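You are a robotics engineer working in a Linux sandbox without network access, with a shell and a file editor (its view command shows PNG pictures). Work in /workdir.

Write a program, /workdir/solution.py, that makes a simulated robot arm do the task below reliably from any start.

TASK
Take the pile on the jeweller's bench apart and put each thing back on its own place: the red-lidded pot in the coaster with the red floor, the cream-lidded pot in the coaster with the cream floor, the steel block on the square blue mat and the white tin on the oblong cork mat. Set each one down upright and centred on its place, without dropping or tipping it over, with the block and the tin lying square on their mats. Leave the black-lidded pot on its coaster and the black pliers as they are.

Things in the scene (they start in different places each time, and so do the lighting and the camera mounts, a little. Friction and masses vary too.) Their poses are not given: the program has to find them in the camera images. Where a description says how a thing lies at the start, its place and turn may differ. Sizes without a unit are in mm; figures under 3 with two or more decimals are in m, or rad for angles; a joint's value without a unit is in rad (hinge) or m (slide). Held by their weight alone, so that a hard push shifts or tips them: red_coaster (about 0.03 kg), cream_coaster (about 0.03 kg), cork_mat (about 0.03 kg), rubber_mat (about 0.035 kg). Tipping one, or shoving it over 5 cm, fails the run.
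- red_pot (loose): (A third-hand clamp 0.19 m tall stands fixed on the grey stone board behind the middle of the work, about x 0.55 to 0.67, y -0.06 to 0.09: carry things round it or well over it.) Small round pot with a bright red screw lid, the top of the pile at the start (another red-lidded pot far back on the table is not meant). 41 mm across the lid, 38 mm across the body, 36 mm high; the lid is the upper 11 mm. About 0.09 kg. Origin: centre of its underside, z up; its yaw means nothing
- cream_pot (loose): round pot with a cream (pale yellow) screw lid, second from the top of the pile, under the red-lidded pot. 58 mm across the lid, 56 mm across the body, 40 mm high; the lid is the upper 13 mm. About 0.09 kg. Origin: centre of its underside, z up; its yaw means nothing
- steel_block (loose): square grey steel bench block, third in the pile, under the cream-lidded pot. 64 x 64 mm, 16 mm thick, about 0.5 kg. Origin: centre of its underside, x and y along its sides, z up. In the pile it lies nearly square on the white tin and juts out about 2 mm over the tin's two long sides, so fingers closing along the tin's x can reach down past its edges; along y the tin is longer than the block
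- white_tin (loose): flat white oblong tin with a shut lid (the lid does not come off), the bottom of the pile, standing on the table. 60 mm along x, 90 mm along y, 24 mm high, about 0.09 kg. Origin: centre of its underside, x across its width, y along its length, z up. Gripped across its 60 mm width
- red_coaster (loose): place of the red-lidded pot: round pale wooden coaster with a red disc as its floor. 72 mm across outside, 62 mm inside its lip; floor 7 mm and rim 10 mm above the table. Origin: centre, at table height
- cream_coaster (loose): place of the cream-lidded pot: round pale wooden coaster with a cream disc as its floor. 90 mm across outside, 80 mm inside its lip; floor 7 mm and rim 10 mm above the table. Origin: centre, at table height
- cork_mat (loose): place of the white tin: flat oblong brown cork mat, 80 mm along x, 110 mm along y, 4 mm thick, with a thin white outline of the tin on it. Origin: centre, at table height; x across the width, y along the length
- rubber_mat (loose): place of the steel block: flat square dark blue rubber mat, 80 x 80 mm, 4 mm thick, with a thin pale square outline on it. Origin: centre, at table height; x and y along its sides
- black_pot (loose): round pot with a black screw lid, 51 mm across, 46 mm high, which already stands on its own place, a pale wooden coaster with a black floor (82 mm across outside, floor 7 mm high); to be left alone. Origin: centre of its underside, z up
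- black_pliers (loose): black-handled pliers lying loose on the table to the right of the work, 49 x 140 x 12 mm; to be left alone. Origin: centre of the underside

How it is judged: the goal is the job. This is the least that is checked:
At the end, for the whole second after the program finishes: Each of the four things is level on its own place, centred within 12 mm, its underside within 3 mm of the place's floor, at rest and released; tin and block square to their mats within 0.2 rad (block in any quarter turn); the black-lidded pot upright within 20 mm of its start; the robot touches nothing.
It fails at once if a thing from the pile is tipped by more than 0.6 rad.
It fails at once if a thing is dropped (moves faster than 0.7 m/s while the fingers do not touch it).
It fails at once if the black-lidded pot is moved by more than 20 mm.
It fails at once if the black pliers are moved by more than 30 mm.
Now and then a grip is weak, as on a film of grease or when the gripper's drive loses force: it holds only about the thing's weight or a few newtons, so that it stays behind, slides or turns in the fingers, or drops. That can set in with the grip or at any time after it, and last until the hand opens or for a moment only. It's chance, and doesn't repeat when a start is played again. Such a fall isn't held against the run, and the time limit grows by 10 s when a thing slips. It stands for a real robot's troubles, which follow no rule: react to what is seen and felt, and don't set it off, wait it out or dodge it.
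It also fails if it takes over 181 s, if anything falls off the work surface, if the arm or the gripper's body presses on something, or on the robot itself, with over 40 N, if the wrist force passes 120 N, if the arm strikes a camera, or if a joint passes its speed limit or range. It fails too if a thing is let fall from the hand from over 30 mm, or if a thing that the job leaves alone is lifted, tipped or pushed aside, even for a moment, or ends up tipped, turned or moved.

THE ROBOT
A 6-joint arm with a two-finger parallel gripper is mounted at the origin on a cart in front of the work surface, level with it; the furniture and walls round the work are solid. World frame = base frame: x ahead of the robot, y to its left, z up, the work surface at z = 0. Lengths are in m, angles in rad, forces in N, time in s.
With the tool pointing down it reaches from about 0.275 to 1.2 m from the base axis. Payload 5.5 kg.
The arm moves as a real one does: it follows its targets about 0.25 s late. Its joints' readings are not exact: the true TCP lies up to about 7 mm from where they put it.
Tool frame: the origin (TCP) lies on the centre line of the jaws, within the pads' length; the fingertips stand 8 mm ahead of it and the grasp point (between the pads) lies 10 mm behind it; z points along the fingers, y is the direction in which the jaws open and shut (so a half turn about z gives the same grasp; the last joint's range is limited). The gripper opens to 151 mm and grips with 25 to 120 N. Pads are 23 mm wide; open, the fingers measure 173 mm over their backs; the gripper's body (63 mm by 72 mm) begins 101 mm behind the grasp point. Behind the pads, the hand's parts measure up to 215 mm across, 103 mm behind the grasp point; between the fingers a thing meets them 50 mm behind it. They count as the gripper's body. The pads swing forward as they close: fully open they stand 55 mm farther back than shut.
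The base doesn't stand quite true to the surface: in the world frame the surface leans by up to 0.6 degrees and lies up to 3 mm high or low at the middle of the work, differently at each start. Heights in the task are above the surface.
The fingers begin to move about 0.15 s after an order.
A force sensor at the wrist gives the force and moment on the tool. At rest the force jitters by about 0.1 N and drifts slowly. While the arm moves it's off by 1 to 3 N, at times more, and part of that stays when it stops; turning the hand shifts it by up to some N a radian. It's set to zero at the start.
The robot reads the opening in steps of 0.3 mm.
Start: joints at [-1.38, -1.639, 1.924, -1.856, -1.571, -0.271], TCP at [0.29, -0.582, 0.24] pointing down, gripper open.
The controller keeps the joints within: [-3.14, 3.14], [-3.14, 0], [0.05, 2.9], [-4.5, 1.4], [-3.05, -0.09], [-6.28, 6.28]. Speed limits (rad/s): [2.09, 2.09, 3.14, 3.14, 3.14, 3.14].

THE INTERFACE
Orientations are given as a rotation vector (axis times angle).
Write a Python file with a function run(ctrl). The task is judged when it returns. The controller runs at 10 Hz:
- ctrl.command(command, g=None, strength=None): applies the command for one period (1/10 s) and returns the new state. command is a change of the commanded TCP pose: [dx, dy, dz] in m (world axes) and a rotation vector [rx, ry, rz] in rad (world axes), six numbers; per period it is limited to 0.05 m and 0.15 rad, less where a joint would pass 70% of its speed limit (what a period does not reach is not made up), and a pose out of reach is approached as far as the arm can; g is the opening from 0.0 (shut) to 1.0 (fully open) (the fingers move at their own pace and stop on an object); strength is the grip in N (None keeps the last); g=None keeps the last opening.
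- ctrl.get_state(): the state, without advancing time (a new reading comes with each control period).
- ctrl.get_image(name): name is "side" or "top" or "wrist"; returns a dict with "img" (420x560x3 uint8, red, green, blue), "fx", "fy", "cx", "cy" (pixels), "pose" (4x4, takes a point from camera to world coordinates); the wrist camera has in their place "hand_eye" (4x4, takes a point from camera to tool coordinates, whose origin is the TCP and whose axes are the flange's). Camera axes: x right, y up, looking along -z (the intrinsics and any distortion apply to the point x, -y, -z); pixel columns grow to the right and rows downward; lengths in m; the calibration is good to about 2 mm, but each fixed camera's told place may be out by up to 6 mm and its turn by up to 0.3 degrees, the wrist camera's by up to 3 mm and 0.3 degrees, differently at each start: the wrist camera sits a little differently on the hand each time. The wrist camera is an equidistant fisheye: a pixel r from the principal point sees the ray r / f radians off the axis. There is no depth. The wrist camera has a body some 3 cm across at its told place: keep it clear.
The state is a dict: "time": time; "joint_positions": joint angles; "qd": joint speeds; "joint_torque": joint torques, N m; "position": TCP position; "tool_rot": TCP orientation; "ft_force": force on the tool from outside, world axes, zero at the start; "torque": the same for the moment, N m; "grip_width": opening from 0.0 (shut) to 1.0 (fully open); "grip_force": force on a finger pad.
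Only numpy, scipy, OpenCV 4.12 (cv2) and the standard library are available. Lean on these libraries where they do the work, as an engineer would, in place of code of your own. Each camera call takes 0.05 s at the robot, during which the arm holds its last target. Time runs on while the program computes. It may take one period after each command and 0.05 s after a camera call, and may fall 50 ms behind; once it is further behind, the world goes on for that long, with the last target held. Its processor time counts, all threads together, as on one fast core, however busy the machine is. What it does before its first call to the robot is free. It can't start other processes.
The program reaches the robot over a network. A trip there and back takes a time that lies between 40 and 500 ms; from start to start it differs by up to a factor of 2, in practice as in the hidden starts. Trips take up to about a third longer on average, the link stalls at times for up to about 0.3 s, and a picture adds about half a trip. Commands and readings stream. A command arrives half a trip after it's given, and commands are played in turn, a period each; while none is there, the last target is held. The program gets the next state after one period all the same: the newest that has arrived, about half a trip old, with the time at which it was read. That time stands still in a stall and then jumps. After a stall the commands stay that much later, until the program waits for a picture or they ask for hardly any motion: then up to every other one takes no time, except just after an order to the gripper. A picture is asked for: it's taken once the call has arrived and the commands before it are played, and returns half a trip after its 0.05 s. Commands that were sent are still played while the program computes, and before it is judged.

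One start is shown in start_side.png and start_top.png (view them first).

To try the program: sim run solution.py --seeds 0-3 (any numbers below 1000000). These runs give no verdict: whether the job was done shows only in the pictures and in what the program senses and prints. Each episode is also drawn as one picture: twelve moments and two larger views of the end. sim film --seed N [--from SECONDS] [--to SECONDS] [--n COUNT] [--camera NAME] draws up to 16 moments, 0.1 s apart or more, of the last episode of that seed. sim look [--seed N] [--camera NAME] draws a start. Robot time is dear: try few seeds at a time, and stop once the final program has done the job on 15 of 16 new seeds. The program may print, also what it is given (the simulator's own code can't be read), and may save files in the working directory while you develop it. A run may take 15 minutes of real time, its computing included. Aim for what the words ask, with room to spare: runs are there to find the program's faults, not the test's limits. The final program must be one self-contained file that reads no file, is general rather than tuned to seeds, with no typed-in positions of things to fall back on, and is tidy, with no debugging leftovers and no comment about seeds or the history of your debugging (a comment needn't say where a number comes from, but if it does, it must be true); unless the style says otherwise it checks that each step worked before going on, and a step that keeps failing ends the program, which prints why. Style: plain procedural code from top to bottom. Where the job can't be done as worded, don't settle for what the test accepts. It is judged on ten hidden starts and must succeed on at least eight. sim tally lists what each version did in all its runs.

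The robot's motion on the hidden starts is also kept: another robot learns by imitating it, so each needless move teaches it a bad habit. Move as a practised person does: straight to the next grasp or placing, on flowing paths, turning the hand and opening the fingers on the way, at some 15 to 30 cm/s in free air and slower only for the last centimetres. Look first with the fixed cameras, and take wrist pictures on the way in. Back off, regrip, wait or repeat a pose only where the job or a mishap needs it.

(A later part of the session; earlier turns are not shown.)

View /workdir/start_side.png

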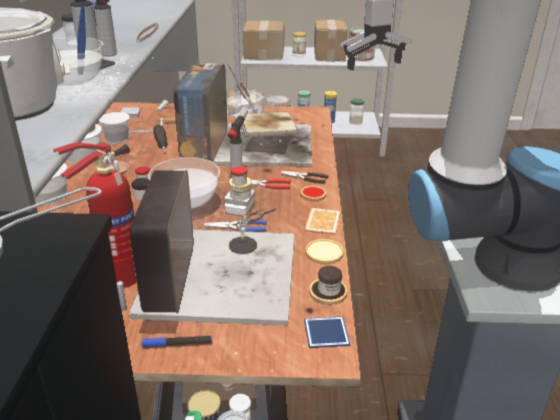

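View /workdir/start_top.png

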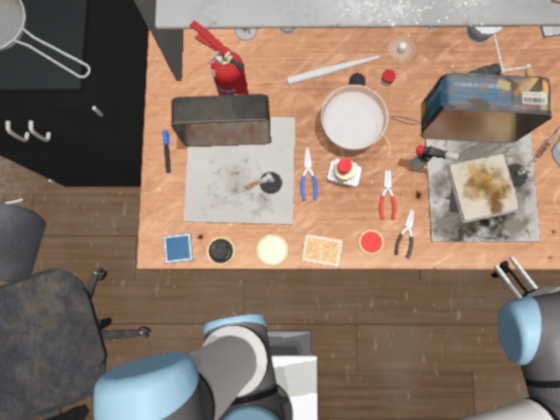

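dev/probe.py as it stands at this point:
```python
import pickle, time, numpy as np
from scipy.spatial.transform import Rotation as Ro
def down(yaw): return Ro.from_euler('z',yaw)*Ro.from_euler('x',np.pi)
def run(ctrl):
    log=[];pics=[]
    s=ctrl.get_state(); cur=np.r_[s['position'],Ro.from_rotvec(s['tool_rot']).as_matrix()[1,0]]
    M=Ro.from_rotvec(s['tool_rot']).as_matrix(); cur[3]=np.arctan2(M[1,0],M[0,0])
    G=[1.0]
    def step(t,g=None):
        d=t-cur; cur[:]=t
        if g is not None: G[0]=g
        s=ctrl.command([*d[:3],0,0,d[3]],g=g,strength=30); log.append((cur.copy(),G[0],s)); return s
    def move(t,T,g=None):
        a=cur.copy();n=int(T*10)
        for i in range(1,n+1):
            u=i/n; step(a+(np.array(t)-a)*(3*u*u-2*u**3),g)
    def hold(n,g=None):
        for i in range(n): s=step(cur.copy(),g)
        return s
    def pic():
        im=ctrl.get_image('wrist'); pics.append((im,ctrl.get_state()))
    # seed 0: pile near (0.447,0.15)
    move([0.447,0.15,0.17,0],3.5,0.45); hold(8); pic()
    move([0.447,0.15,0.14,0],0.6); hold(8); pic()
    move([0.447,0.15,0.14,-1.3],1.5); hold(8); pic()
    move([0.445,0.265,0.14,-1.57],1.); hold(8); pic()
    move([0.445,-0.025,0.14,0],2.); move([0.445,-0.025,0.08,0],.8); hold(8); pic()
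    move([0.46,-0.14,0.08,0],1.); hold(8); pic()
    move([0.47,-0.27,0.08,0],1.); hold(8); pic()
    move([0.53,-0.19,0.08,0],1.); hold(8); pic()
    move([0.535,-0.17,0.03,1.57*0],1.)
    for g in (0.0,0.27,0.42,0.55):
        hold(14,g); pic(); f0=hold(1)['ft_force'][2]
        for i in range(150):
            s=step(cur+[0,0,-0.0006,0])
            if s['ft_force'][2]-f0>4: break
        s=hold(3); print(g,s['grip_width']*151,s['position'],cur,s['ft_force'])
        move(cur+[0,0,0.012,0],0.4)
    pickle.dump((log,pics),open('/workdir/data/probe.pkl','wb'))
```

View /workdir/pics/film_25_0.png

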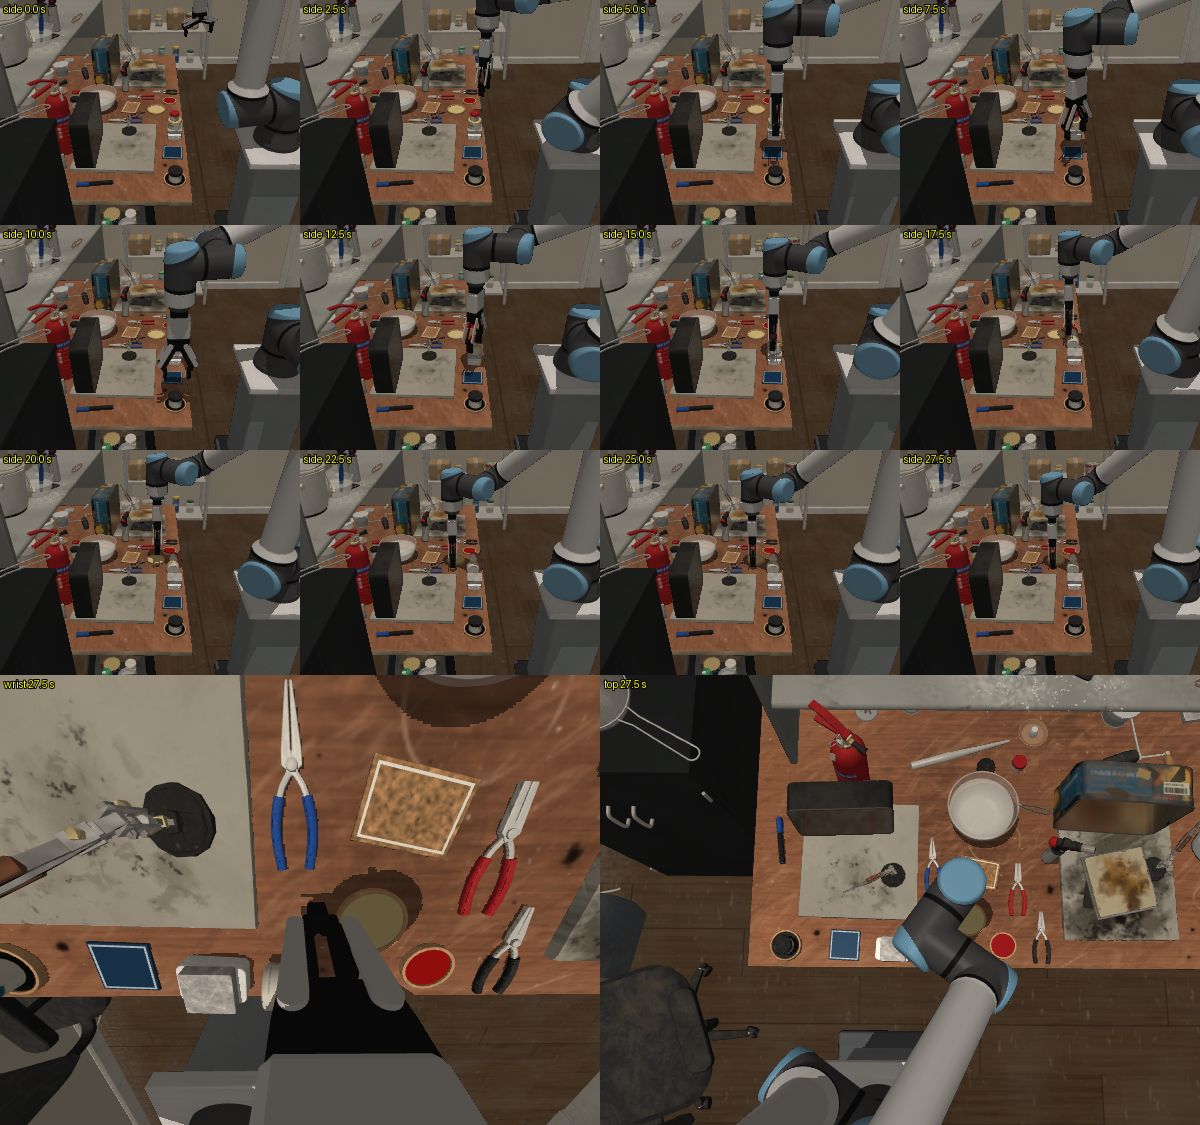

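```bash
cd /workdir; python3 - <<'E'
s=open('dev/probe.py').read()
s=s.replace("def run(ctrl):\n    log=[];pics=[]","log=[];pics=[]\ndef run(ctrl):")
s=s.replace("[0.535,-0.17,0.03,1.57*0]","[0.535,-0.17,0.022,0]").replace("-0.0006","-0.0002 if s['position'][2]<(0.02 if g==0 else zl+0.001) else -0.001").replace("hold(14,g); pic(); f0=hold(1)","hold(14,g); pic(); s=hold(1); f0=s").replace("f0>4","f0>2")
s=s.replace("        move(cur+[0,0,0.012,0],0.4)\n    pickle","        zl=cur[2]; move(cur+[0,0,0.004,0],0.4)\n        pickle")
s=s.replace("    for g in (0.0","    pickle.dump((log,pics),open('/workdir/data/probe.pkl','wb'))\n    for g in (0.0")
open('dev/probe.py','w').write(s)
E
tail -12 dev/probe.py; sim run dev/probe.py --seeds 1
```

```text
    move([0.47,-0.27,0.08,0],1.); hold(8); pic()
    move([0.53,-0.19,0.08,0],1.); hold(8); pic()
    move([0.535,-0.17,0.022,0],1.)
    pickle.dump((log,pics),open('/workdir/data/probe.pkl','wb'))
    for g in (0.0,0.27,0.42,0.55):
        hold(14,g); pic(); s=hold(1); f0=s['ft_force'][2]
        for i in range(150):
            s=step(cur+[0,0,-0.0002 if s['position'][2]<(0.02 if g==0 else zl+0.001) else -0.001,0])
            if s['ft_force'][2]-f0>2: break
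        s=hold(3); print(g,s['grip_width']*151,s['position'],cur,s['ft_force'])
        zl=cur[2]; move(cur+[0,0,0.004,0],0.4)
        pickle.dump((log,pics),open('/workdir/data/probe.pkl','wb'))
seed 1: stopped at 34.76 s: the force at the wrist passed 120 N (34.76 s)
  peaks (forces smoothed over 0.04 s; joint_speed as a share of its limit): {'wrist_N': 120.06, 'joint_speed': 0.52}
  printed:
    0.0 0.0 [ 0.53507864 -0.17015638  0.01226198] [ 0.535  -0.17    0.0114  0.    ] [-10.22425293   5.92714784  23.78401437]
    0.27 40.78802387267905 [ 0.53526094 -0.17047924  0.00910102] [ 0.535  -0.17    0.0068  0.    ] [-38.99706989  22.46409725  86.97334133]
    0.42 63.416996021220164 [ 0.53530706 -0.17050658  0.00501461] [ 0.535  -0.17    0.0024  0.    ] [-44.79806858  26.41687778  99.72532985]
seed 1 drawn, picture: /workdir/pics/film_26_1.png
1 run
```

```bash
cd /workdir; cat > dev/a.py <<'E'
import pickle,numpy as np,cv2
log,pics=pickle.load(open('data/probe.pkl','rb'))
np.set_printoptions(precision=4,suppress=True,linewidth=200)
for i,(c,g,s) in enumerate(log):
    if i<62 or (i>195 and (i<225 or abs(s['ft_force'][2])>1.5 or i%4==0)): print(i,round(s['time'],3),c[:3],g,s['position'],round(s['grip_width']*151,1),s['ft_force'].round(1),round(s['grip_force'],1))
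ims=[p[0]['img'] for p in pics]; ims+= [0*ims[0]]*(12-len(ims))
cv2.imwrite('pics/p.png',np.vstack([np.hstack(ims[i:i+3]) for i in range(0,12,3)])[...,::-1])
E
python3 dev/a.py
```

View /workdir/pics/p.png

```text
0 0.0 [ 0.29   -0.5802  0.2398] 0.45 [ 0.2896 -0.5819  0.24  ] 150.9 [0. 0. 0.] 0.0
1 0.108 [ 0.2911 -0.575   0.2393] 0.45 [ 0.2896 -0.5819  0.24  ] 150.9 [ 0.1 -0.   0. ] 0.0
2 0.208 [ 0.2929 -0.5667  0.2386] 0.45 [ 0.2897 -0.5818  0.24  ] 150.9 [ 0.  -0.1 -0.1] 0.0
3 0.308 [ 0.2953 -0.5554  0.2375] 0.45 [ 0.2898 -0.5811  0.24  ] 145.8 [-0.   0.1  0.2] 0.0
4 0.383 [ 0.2983 -0.5414  0.2361] 0.45 [ 0.2901 -0.5795  0.2398] 136.9 [-0.4 -0.6 -0.3] 0.0
5 0.508 [ 0.3019 -0.5248  0.2345] 0.45 [ 0.2913 -0.5744  0.2393] 117.3 [-0.2  0.4  0.9] 0.0
6 0.575 [ 0.306  -0.5058  0.2327] 0.45 [ 0.2921 -0.5703  0.2389] 105.0 [0.7 0.2 1. ] 0.0
7 0.708 [ 0.3105 -0.4847  0.2307] 0.45 [ 0.2948 -0.5583  0.2378] 79.3 [-0.2 -0.6 -1.7] 0.0
8 0.817 [ 0.3155 -0.4616  0.2285] 0.45 [ 0.2977 -0.5449  0.2366] 67.9 [-0.3  0.3 -0.6] 0.0
9 0.9 [ 0.3208 -0.4368  0.2261] 0.45 [ 0.3005 -0.5324  0.2355] 67.9 [-0.   0.2  0.1] 0.0
10 1.008 [ 0.3265 -0.4105  0.2236] 0.45 [ 0.3047 -0.5136  0.2338] 67.9 [-0.7 -1.1  0.8] 0.0
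11 1.1 [ 0.3324 -0.3828  0.221 ] 0.45 [ 0.3087 -0.4956  0.2321] 67.9 [-1.4 -0.3 -0.2] 0.0
12 1.192 [ 0.3386 -0.354   0.2182] 0.45 [ 0.3131 -0.4759  0.2304] 67.9 [-0.6 -0.2 -0.7] 0.0
13 1.308 [ 0.345  -0.3243  0.2154] 0.45 [ 0.3192 -0.4485  0.2279] 67.9 [-0.8  0.5  1.9] 0.0
14 1.4 [ 0.3516 -0.2939  0.2125] 0.45 [ 0.3244 -0.4253  0.2257] 67.9 [ 1.2  0.4 -0.6] 0.0
15 1.467 [ 0.3582 -0.2629  0.2095] 0.45 [ 0.3283 -0.4077  0.2241] 67.9 [ 0.8  1.1 -1.4] 0.0
16 1.583 [ 0.3649 -0.2316  0.2065] 0.45 [ 0.3355 -0.3755  0.221 ] 67.9 [-0.4  1.6 -1.6] 0.0
17 1.708 [ 0.3717 -0.2003  0.2035] 0.45 [ 0.3435 -0.3394  0.2176] 67.9 [-1.  -0.6 -0.9] 0.0
18 1.808 [ 0.3784 -0.169   0.2005] 0.45 [ 0.3502 -0.3096  0.2147] 67.9 [-0.7  1.7  1.4] 0.0
19 1.908 [ 0.3851 -0.1381  0.1976] 0.45 [ 0.357  -0.2791  0.2117] 67.9 [1.  1.1 1.5] 0.0
20 2.017 [ 0.3916 -0.1076  0.1946] 0.45 [ 0.3644 -0.2457  0.2084] 67.9 [-0.4  0.2 -0.8] 0.0
21 2.108 [ 0.398  -0.0779  0.1918] 0.45 [ 0.3706 -0.2172  0.2056] 67.9 [-0.6  0.9 -0.2] 0.0
22 2.192 [ 0.4042 -0.0491  0.189 ] 0.45 [ 0.3763 -0.1914  0.2031] 67.9 [ 2.1  2.6 -1.2] 0.0
23 2.308 [ 0.4101 -0.0214  0.1864] 0.45 [ 0.3842 -0.1555  0.1995] 67.9 [1.8 0.4 1.2] 0.0
24 2.4 [0.4158 0.0049 0.1839] 0.45 [ 0.3902 -0.1276  0.1967] 67.9 [ 0.9 -0.7  1.8] 0.0
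25 2.5 [0.4211 0.0297 0.1815] 0.45 [ 0.3966 -0.0978  0.1938] 67.9 [1.2 1.6 0.1] 0.0
26 2.6 [0.4261 0.0528 0.1793] 0.45 [ 0.4027 -0.0688  0.1909] 67.9 [-0.6  1.8  0.8] 0.0
27 2.708 [0.4306 0.0739 0.1773] 0.45 [ 0.4091 -0.0384  0.188 ] 67.9 [ 0.6 -1.2  0.6] 0.0
28 2.808 [0.4347 0.0928 0.1755] 0.45 [ 0.4146 -0.0117  0.1855] 67.9 [-0.1  0.2  1.5] 0.0
29 2.9 [0.4383 0.1095 0.1739] 0.45 [0.4195 0.0116 0.1833] 67.9 [-0.6  1.3  0.1] 0.0
30 3.008 [0.4413 0.1235 0.1725] 0.45 [0.4247 0.0374 0.1809] 67.9 [-1.1  1.  -0.2] 0.0
31 3.108 [0.4437 0.1348 0.1715] 0.45 [0.4292 0.0594 0.1788] 67.9 [ 1.  -0.4 -0.5] 0.0
32 3.208 [0.4455 0.1431 0.1707] 0.45 [0.4333 0.0794 0.1769] 67.9 [ 1.7  0.4 -2.2] 0.0
33 3.3 [0.4466 0.1482 0.1702] 0.45 [0.4365 0.0958 0.1753] 67.9 [ 0.2  1.5 -0.7] 0.0
34 3.392 [0.447 0.15  0.17 ] 0.45 [0.4394 0.1102 0.1739] 67.9 [ 0.7  0.1 -0.1] 0.0
35 3.5 [0.447 0.15  0.17 ] 0.45 [0.4421 0.1243 0.1726] 67.9 [-0.1  1.2 -0.8] 0.0
36 3.6 [0.447 0.15  0.17 ] 0.45 [0.4441 0.1344 0.1716] 67.9 [ 0.5  0.9 -1.4] 0.0
37 3.7 [0.447 0.15  0.17 ] 0.45 [0.4454 0.1415 0.1709] 67.9 [ 0.1  0.7 -1.2] 0.0
38 3.808 [0.447 0.15  0.17 ] 0.45 [0.4463 0.1459 0.1704] 67.9 [ 0.2  1.1 -0.4] 0.0
39 3.908 [0.447 0.15  0.17 ] 0.45 [0.4466 0.148  0.1702] 67.9 [-0.4  0.9 -0. ] 0.0
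40 4.0 [0.447 0.15  0.17 ] 0.45 [0.4468 0.149  0.1701] 67.9 [ 0.   0.8 -0.1] 0.0
41 4.108 [0.447 0.15  0.17 ] 0.45 [0.4469 0.1496 0.1701] 67.9 [ 0.4  0.9 -0.2] 0.0
42 4.208 [0.447 0.15  0.17 ] 0.45 [0.447  0.1498 0.17  ] 67.9 [ 0.2  0.6 -0.2] 0.0
43 4.675 [0.447  0.15   0.1678] 0.45 [0.447 0.15  0.17 ] 67.9 [-0.1  0.6 -0.3] 0.0
44 4.775 [0.447  0.15   0.1622] 0.45 [0.447 0.15  0.17 ] 67.9 [-0.   0.8 -0.1] 0.0
45 4.883 [0.447 0.15  0.155] 0.45 [0.447  0.15   0.1699] 67.9 [-0.   0.6 -0.1] 0.0
46 4.983 [0.447  0.15   0.1478] 0.45 [0.4471 0.15   0.169 ] 67.9 [-0.3 -0.   0.6] 0.0
47 5.083 [0.447  0.15   0.1422] 0.45 [0.4471 0.15   0.1665] 67.9 [-0.3  1.   0.4] 0.0
48 5.175 [0.447 0.15  0.14 ] 0.45 [0.4471 0.15   0.1625] 67.9 [0.1 0.3 0.8] 0.0
49 5.283 [0.447 0.15  0.14 ] 0.45 [0.4471 0.15   0.1564] 67.9 [-0.1  0.3 -0.3] 0.0
50 5.383 [0.447 0.15  0.14 ] 0.45 [0.4471 0.15   0.1506] 67.9 [-0.1  0.1 -0.7] 0.0
51 5.483 [0.447 0.15  0.14 ] 0.45 [0.447  0.15   0.1459] 67.9 [ 0.1  0.7 -0.1] 0.0
52 5.583 [0.447 0.15  0.14 ] 0.45 [0.4469 0.15   0.1429] 67.9 [ 0.4  0.7 -0.2] 0.0
53 5.683 [0.447 0.15  0.14 ] 0.45 [0.4469 0.15   0.1414] 67.9 [ 0.   0.7 -0.2] 0.0
54 5.75 [0.447 0.15  0.14 ] 0.45 [0.447  0.15   0.1409] 67.9 [0.1 1.  0.1] 0.0
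55 5.883 [0.447 0.15  0.14 ] 0.45 [0.447  0.15   0.1403] 67.9 [-0.   0.5  0.1] 0.0
56 5.983 [0.447 0.15  0.14 ] 0.45 [0.447  0.15   0.1401] 67.9 [-0.3  0.4  0.2] 0.0
57 6.458 [0.447 0.15  0.14 ] 0.45 [0.447 0.15  0.14 ] 67.9 [-0.4  0.5  0.3] 0.0
58 6.558 [0.447 0.15  0.14 ] 0.45 [0.447 0.15  0.14 ] 67.9 [-0.1  0.4  0.2] 0.0
59 6.65 [0.447 0.15  0.14 ] 0.45 [0.447 0.15  0.14 ] 67.9 [-0.2  0.5  0.3] 0.0
60 6.75 [0.447 0.15  0.14 ] 0.45 [0.447 0.15  0.14 ] 67.9 [0.  0.5 0.4] 0.0
61 6.867 [0.447 0.15  0.14 ] 0.45 [0.447 0.15  0.14 ] 67.9 [0.6 1.1 0.1] 0.0
196 22.567 [ 0.5349 -0.1706  0.0236] 0.45 [ 0.5324 -0.1812  0.0542] 67.9 [0.8 1.  0.2] 0.0
197 22.667 [ 0.535 -0.17   0.022] 0.45 [ 0.5331 -0.1785  0.0462] 67.9 [ 0.4 -0.4  0.6] 0.0
198 22.775 [ 0.535 -0.17   0.022] 0.0 [ 0.5337 -0.1756  0.0381] 67.9 [1.1 0.5 0.8] 0.0
199 22.875 [ 0.535 -0.17   0.022] 0.0 [ 0.5342 -0.1734  0.0318] 67.9 [0.6 1.  0.2] 0.0
200 22.958 [ 0.535 -0.17   0.022] 0.0 [ 0.5345 -0.1721  0.0279] 67.9 [0.7 1.2 0.6] 0.0
201 23.083 [ 0.535 -0.17   0.022] 0.0 [ 0.5347 -0.1709  0.0245] 60.3 [ 0.3  1.4 -0.3] 0.0
202 23.167 [ 0.535 -0.17   0.022] 0.0 [ 0.5348 -0.1704  0.0233] 46.9 [ 0.5  0.5 -0. ] 0.0
203 23.275 [ 0.535 -0.17   0.022] 0.0 [ 0.5349 -0.1702  0.0226] 29.6 [0.3 0.8 0.2] 0.0
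204 23.375 [ 0.535 -0.17   0.022] 0.0 [ 0.535  -0.1701  0.0223] 13.7 [0.3 0.5 0.3] 0.0
205 23.475 [ 0.535 -0.17   0.022] 0.0 [ 0.535  -0.1701  0.0221] 0.3 [0.4 0.6 0.2] 0.0
206 23.567 [ 0.535 -0.17   0.022] 0.0 [ 0.535  -0.17    0.0221] 0.0 [0.2 0.7 0.2] 0.0
207 23.675 [ 0.535 -0.17   0.022] 0.0 [ 0.535 -0.17   0.022] 0.0 [0.3 0.7 0.3] 0.0
208 23.767 [ 0.535 -0.17   0.022] 0.0 [ 0.535 -0.17   0.022] 0.0 [0.5 0.7 0.3] 0.0
209 23.842 [ 0.535 -0.17   0.022] 0.0 [ 0.535 -0.17   0.022] 0.0 [0.4 0.6 0.2] 0.0
210 23.975 [ 0.535 -0.17   0.022] 0.0 [ 0.535 -0.17   0.022] -0.0 [0.5 0.6 0.2] 0.0
211 24.067 [ 0.535 -0.17   0.022] 0.0 [ 0.535 -0.17   0.022] 0.0 [0.5 0.7 0.2] 0.0
212 24.583 [ 0.535 -0.17   0.022] 0.0 [ 0.535 -0.17   0.022] 0.0 [0.5 0.8 0.2] 0.0
213 24.675 [ 0.535 -0.17   0.021] 0.0 [ 0.535 -0.17   0.022] -0.0 [0.5 0.7 0.2] 0.0
214 24.775 [ 0.535 -0.17   0.02 ] 0.0 [ 0.535 -0.17   0.022] 0.0 [0.6 0.7 0.3] 0.0
215 24.875 [ 0.535 -0.17   0.019] 0.0 [ 0.535 -0.17   0.022] 0.0 [0.4 0.7 0.3] 0.0
216 24.983 [ 0.535 -0.17   0.018] 0.0 [ 0.535  -0.17    0.0216] 0.0 [0.5 0.6 0. ] 0.0
217 25.075 [ 0.535 -0.17   0.017] 0.0 [ 0.535 -0.17   0.021] 0.0 [0.7 0.6 0.4] 0.0
218 25.183 [ 0.535 -0.17   0.016] 0.0 [ 0.535  -0.17    0.0202] 0.0 [0.7 0.8 0.3] 0.0
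219 25.292 [ 0.535 -0.17   0.015] 0.0 [ 0.535  -0.17    0.0191] 0.0 [0.6 0.9 0.6] 0.0
220 25.383 [ 0.535  -0.17    0.0148] 0.0 [ 0.535  -0.17    0.0183] 0.0 [0.2 1.  0. ] 0.0
221 25.492 [ 0.535  -0.17    0.0146] 0.0 [ 0.535  -0.17    0.0173] 0.0 [ 0.4  0.6 -0.1] 0.0
222 25.583 [ 0.535  -0.17    0.0144] 0.0 [ 0.535  -0.17    0.0165] 0.0 [0.5 0.8 0. ] 0.0
223 25.675 [ 0.535  -0.17    0.0142] 0.0 [ 0.535  -0.17    0.0157] 0.0 [ 0.6  0.5 -0.1] 0.0
224 25.775 [ 0.535 -0.17   0.014] 0.0 [ 0.535  -0.17    0.0152] 0.0 [0.5 0.9 0.2] 0.0
228 26.175 [ 0.535  -0.17    0.0132] 0.0 [ 0.535  -0.17    0.0141] 0.0 [ 0.5  0.7 -0.1] 0.0
232 26.583 [ 0.535  -0.17    0.0124] 0.0 [ 0.535  -0.17    0.0133] 0.0 [ 0.5  0.6 -0.2] 0.0
236 26.975 [ 0.535  -0.17    0.0116] 0.0 [ 0.535  -0.17    0.0125] 0.0 [0.4 0.5 0. ] 0.0
237 27.083 [ 0.535  -0.17    0.0114] 0.0 [ 0.535  -0.17    0.0124] 0.0 [-1.4  1.2  4.7] 2.3
238 27.183 [ 0.535  -0.17    0.0114] 0.0 [ 0.535  -0.1701  0.0123] 0.0 [-4.3  2.7 10.7] 5.4
239 27.283 [ 0.535  -0.17    0.0114] 0.0 [ 0.535  -0.1701  0.0123] 0.0 [-7.3  4.2 17.1] 8.6
240 27.383 [ 0.535  -0.17    0.0114] 0.0 [ 0.5351 -0.1702  0.0123] 0.0 [-10.2   5.9  23.8] 11.9
241 27.483 [ 0.535 -0.17   0.012] 0.0 [ 0.5351 -0.1702  0.0122] 0.0 [-12.8   7.2  29. ] 14.5
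242 27.583 [ 0.535  -0.17    0.0134] 0.0 [ 0.5351 -0.1702  0.0122] 0.0 [-14.2   8.   31.7] 15.9
243 27.683 [ 0.535  -0.17    0.0148] 0.0 [ 0.5351 -0.1702  0.0122] 0.0 [-14.9   8.2  33.2] 16.5
244 27.783 [ 0.535  -0.17    0.0154] 0.0 [ 0.5351 -0.1702  0.0122] 0.0 [-13.    7.3  28.5] 14.3
245 27.883 [ 0.535  -0.17    0.0154] 0.27 [ 0.535  -0.1701  0.0123] 0.0 [-4.6  3.2 10. ] 5.0
248 28.175 [ 0.535  -0.17    0.0154] 0.27 [ 0.535  -0.17    0.0144] 0.0 [ 0.6  0.5 -0.1] 0.0
252 28.583 [ 0.535  -0.17    0.0154] 0.27 [ 0.535  -0.17    0.0153] 40.8 [ 0.8  0.2 -0.3] 0.0
256 28.983 [ 0.535  -0.17    0.0154] 0.27 [ 0.535  -0.17    0.0154] 40.8 [ 0.8  0.3 -0.2] 0.0
260 29.783 [ 0.535  -0.17    0.0144] 0.27 [ 0.535  -0.17    0.0154] 40.8 [ 0.8  0.3 -0.2] 0.0
264 30.167 [ 0.535  -0.17    0.0104] 0.27 [ 0.535  -0.17    0.0146] 40.8 [ 0.4  0.4 -0.2] 0.0
268 30.575 [ 0.535  -0.17    0.0072] 0.27 [ 0.535  -0.17    0.0109] 40.8 [ 1.   0.8 -0.2] 0.0
270 30.783 [ 0.535  -0.17    0.0068] 0.27 [ 0.5351 -0.1703  0.0094] 40.8 [-15.8  10.   37.7] 18.7
271 30.883 [ 0.535  -0.17    0.0068] 0.27 [ 0.5352 -0.1704  0.0092] 40.8 [-26.9  16.1  61.6] 30.6
272 30.983 [ 0.535  -0.17    0.0068] 0.27 [ 0.5352 -0.1705  0.0092] 40.8 [-34.1  19.8  76.9] 38.3
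273 31.075 [ 0.535  -0.17    0.0068] 0.27 [ 0.5353 -0.1705  0.0091] 40.8 [-39.   22.5  87. ] 43.3
274 31.183 [ 0.535  -0.17    0.0074] 0.27 [ 0.5353 -0.1705  0.0091] 40.8 [-42.3  24.2  93.6] 46.6
275 31.283 [ 0.535  -0.17    0.0088] 0.27 [ 0.5353 -0.1705  0.0091] 40.8 [-43.8  24.7  96.5] 48.1
276 31.383 [ 0.535  -0.17    0.0102] 0.27 [ 0.5353 -0.1705  0.009 ] 40.8 [-43.8  24.7  96.5] 48.0
277 31.483 [ 0.535  -0.17    0.0108] 0.27 [ 0.5353 -0.1705  0.0091] 40.8 [-39.   22.4  85.2] 42.4
```

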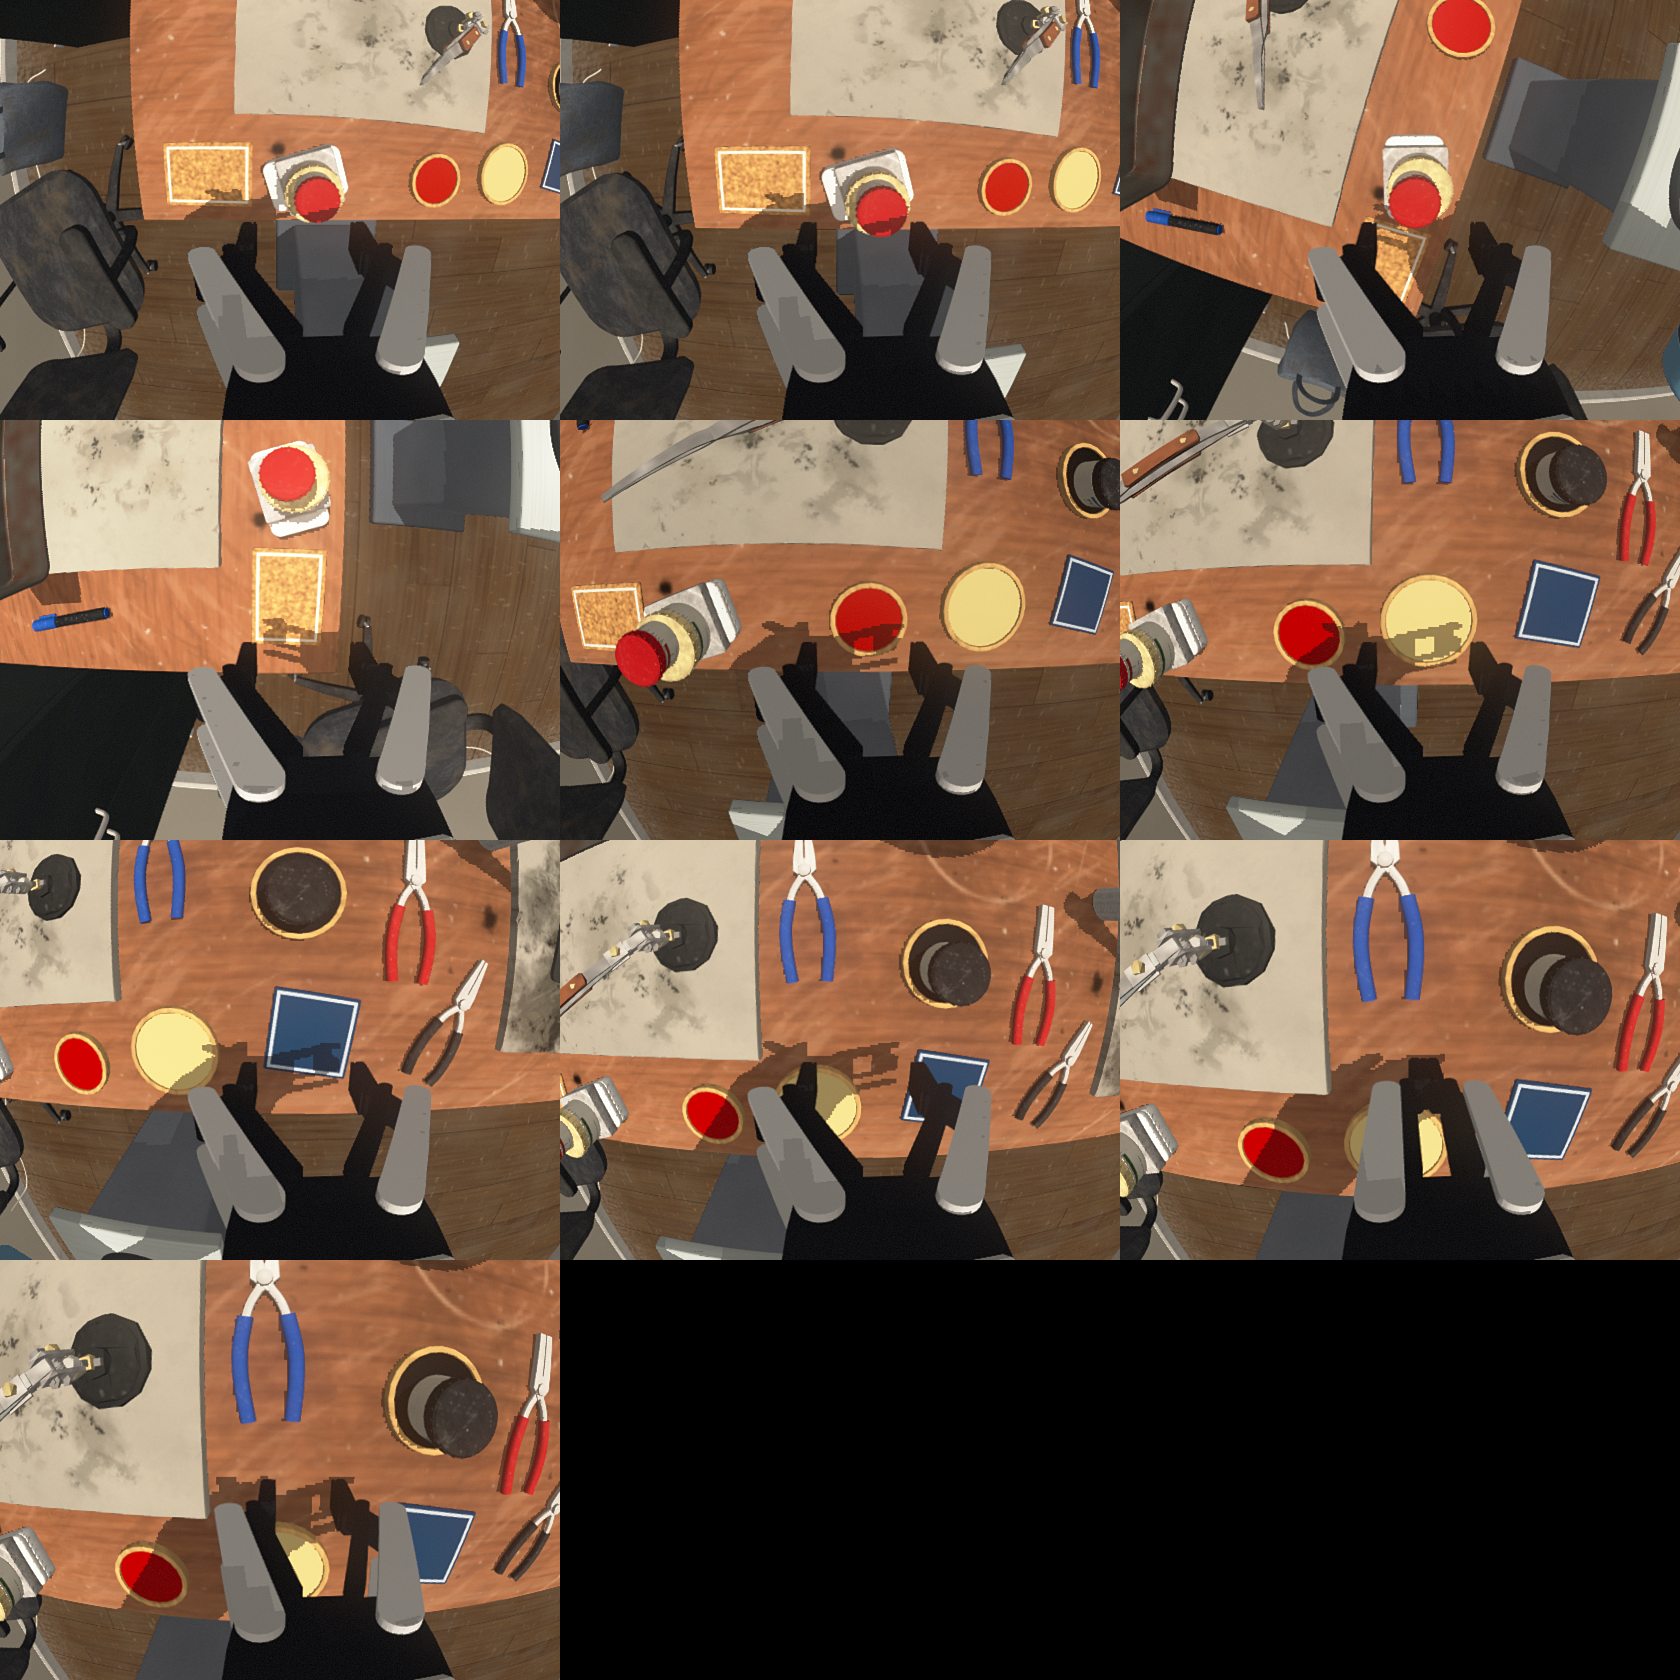

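```bash
cd /workdir; cat > dev/b.py <<'E'
import pickle,numpy as np,cv2,glob
log,pics=pickle.load(open('data/probe.pkl','rb'))
def crop(im,u,v): return cv2.resize(im[v-70:v+70,u-70:u+70],None,fx=4,fy=4,interpolation=cv2.INTER_CUBIC)
P=[p[0]['img'] for p in pics]
c=[crop(P[2],300,180),crop(P[3],290,72),crop(P[4],115,215),crop(P[3],290,175),crop(P[5],310,200),crop(P[6],315,195),crop(P[4],308,200)]
d=pickle.load(open(sorted(glob.glob('data/s_*'))[0],'rb'))
c+=[crop(d['side']['img'],250,200), crop(d['side']['img'],240,140)]
cv2.imwrite('pics/p.png',np.vstack([np.hstack(c[i:i+3]) for i in (0,3,6)])[...,::-1])
E
python3 dev/b.py
```

View /workdir/pics/p.png

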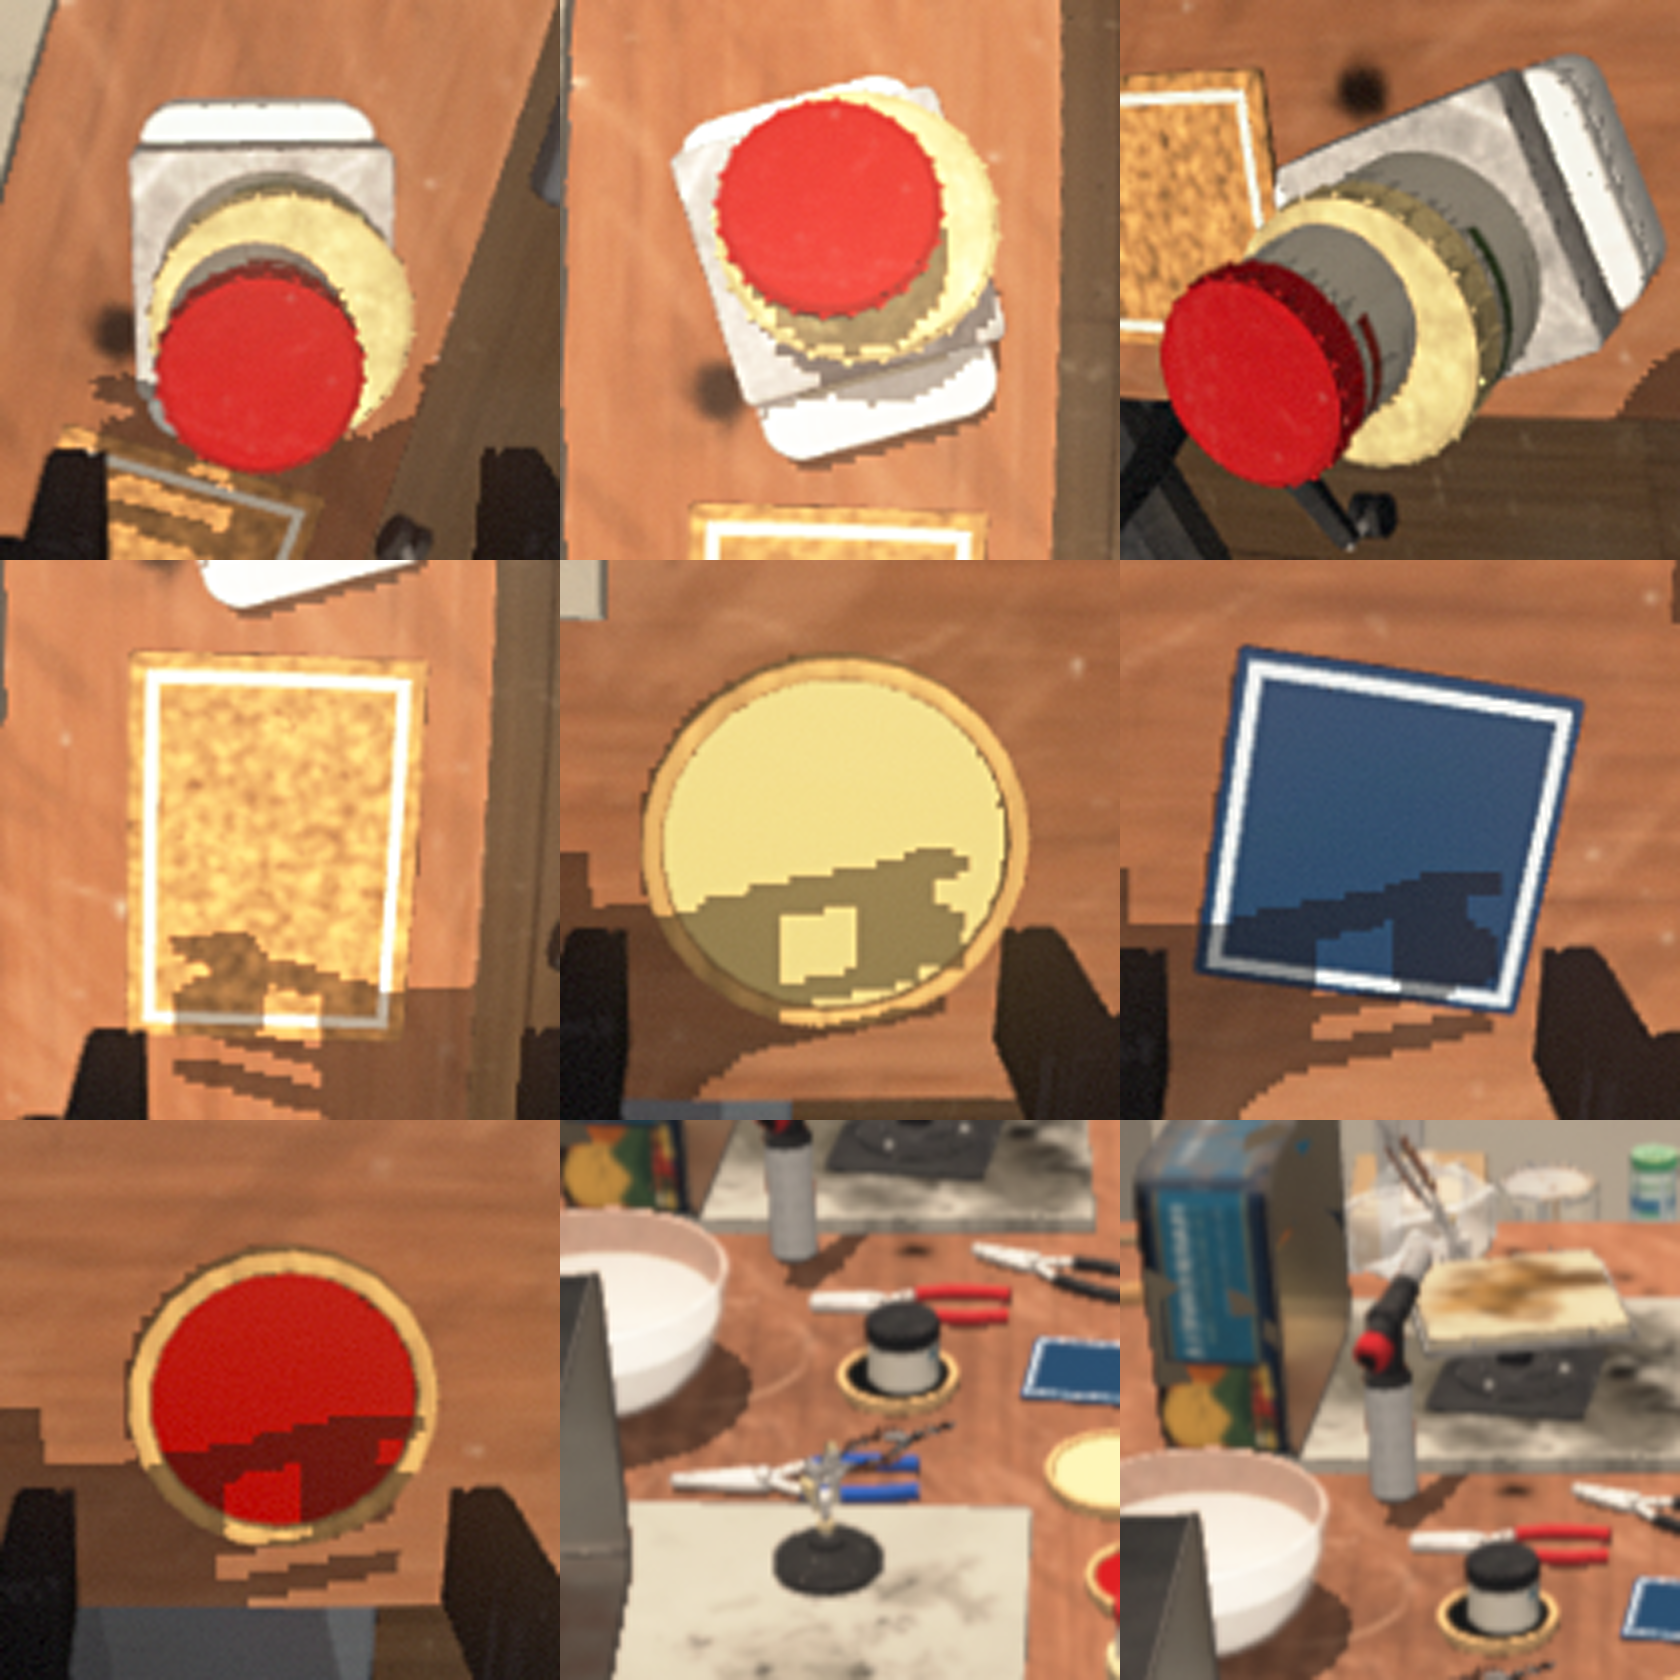

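```bash
cd /workdir; cat > dev/c.py <<'E'
import pickle,numpy as np,cv2,glob
d=pickle.load(open(sorted(glob.glob('data/s_*'))[1],'rb'))
t=cv2.resize(d['top']['img'][70:210,300:460],None,fx=5,fy=5,interpolation=cv2.INTER_CUBIC)
s=cv2.resize(d['side']['img'][90:230,140:300],None,fx=5,fy=5,interpolation=cv2.INTER_CUBIC)
cv2.imwrite('pics/p.png',np.hstack([t,s])[...,::-1])
E
python3 dev/c.py
```

View /workdir/pics/p.png

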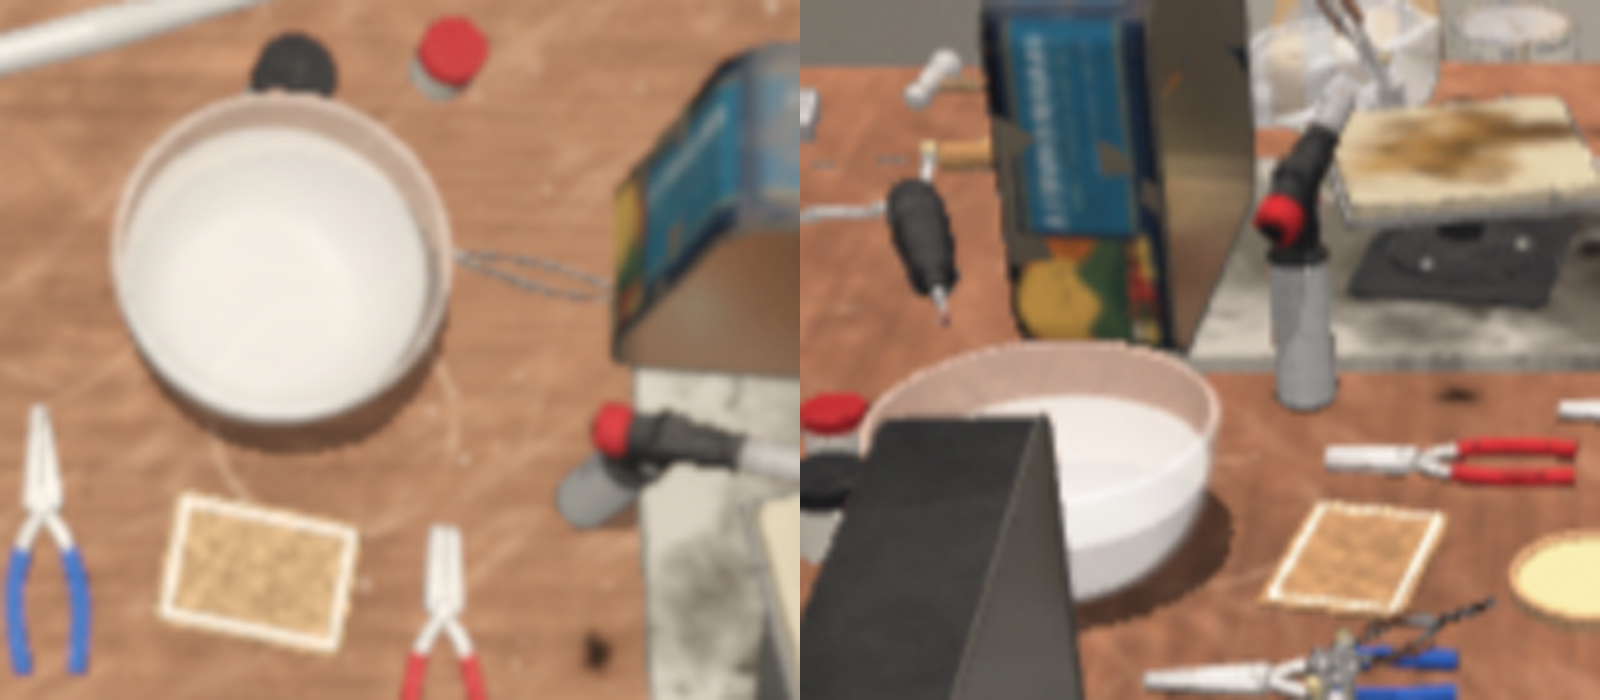

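```bash
cd /workdir; cat >> dev/c.py <<'E'
def ray(c,u,v):
    T=c['pose']; r=T[:3,:3]@np.array([(u-c['cx'])/c['fx'],-(v-c['cy'])/c['fy'],-1]); return T[:3,3],r/np.linalg.norm(r)
def tri(a,b):
    A=[];B=[]
    for o,r in (ray(d['top'],300+a[0]/5-.4,70+a[1]/5-.4),ray(d['side'],140+(b[0]-800)/5-.4,90+b[1]/5-.4)):
        M=np.eye(3)-np.outer(r,r);A.append(M);B.append(M@o)
    return np.linalg.lstsq(np.vstack(A),np.hstack(B),rcond=None)[0].round(3)
print('bowl near rim',tri((275,422),(1219,410)),'torch knob',tri((613,430),(1280,215)),'cork',tri((260,572),(1355,557)))
E
python3 dev/c.py
```

```text
bowl near rim [ 0.715 -0.264  0.085] torch knob [ 0.7   -0.439  0.118] cork [ 0.649 -0.268 -0.007]
```

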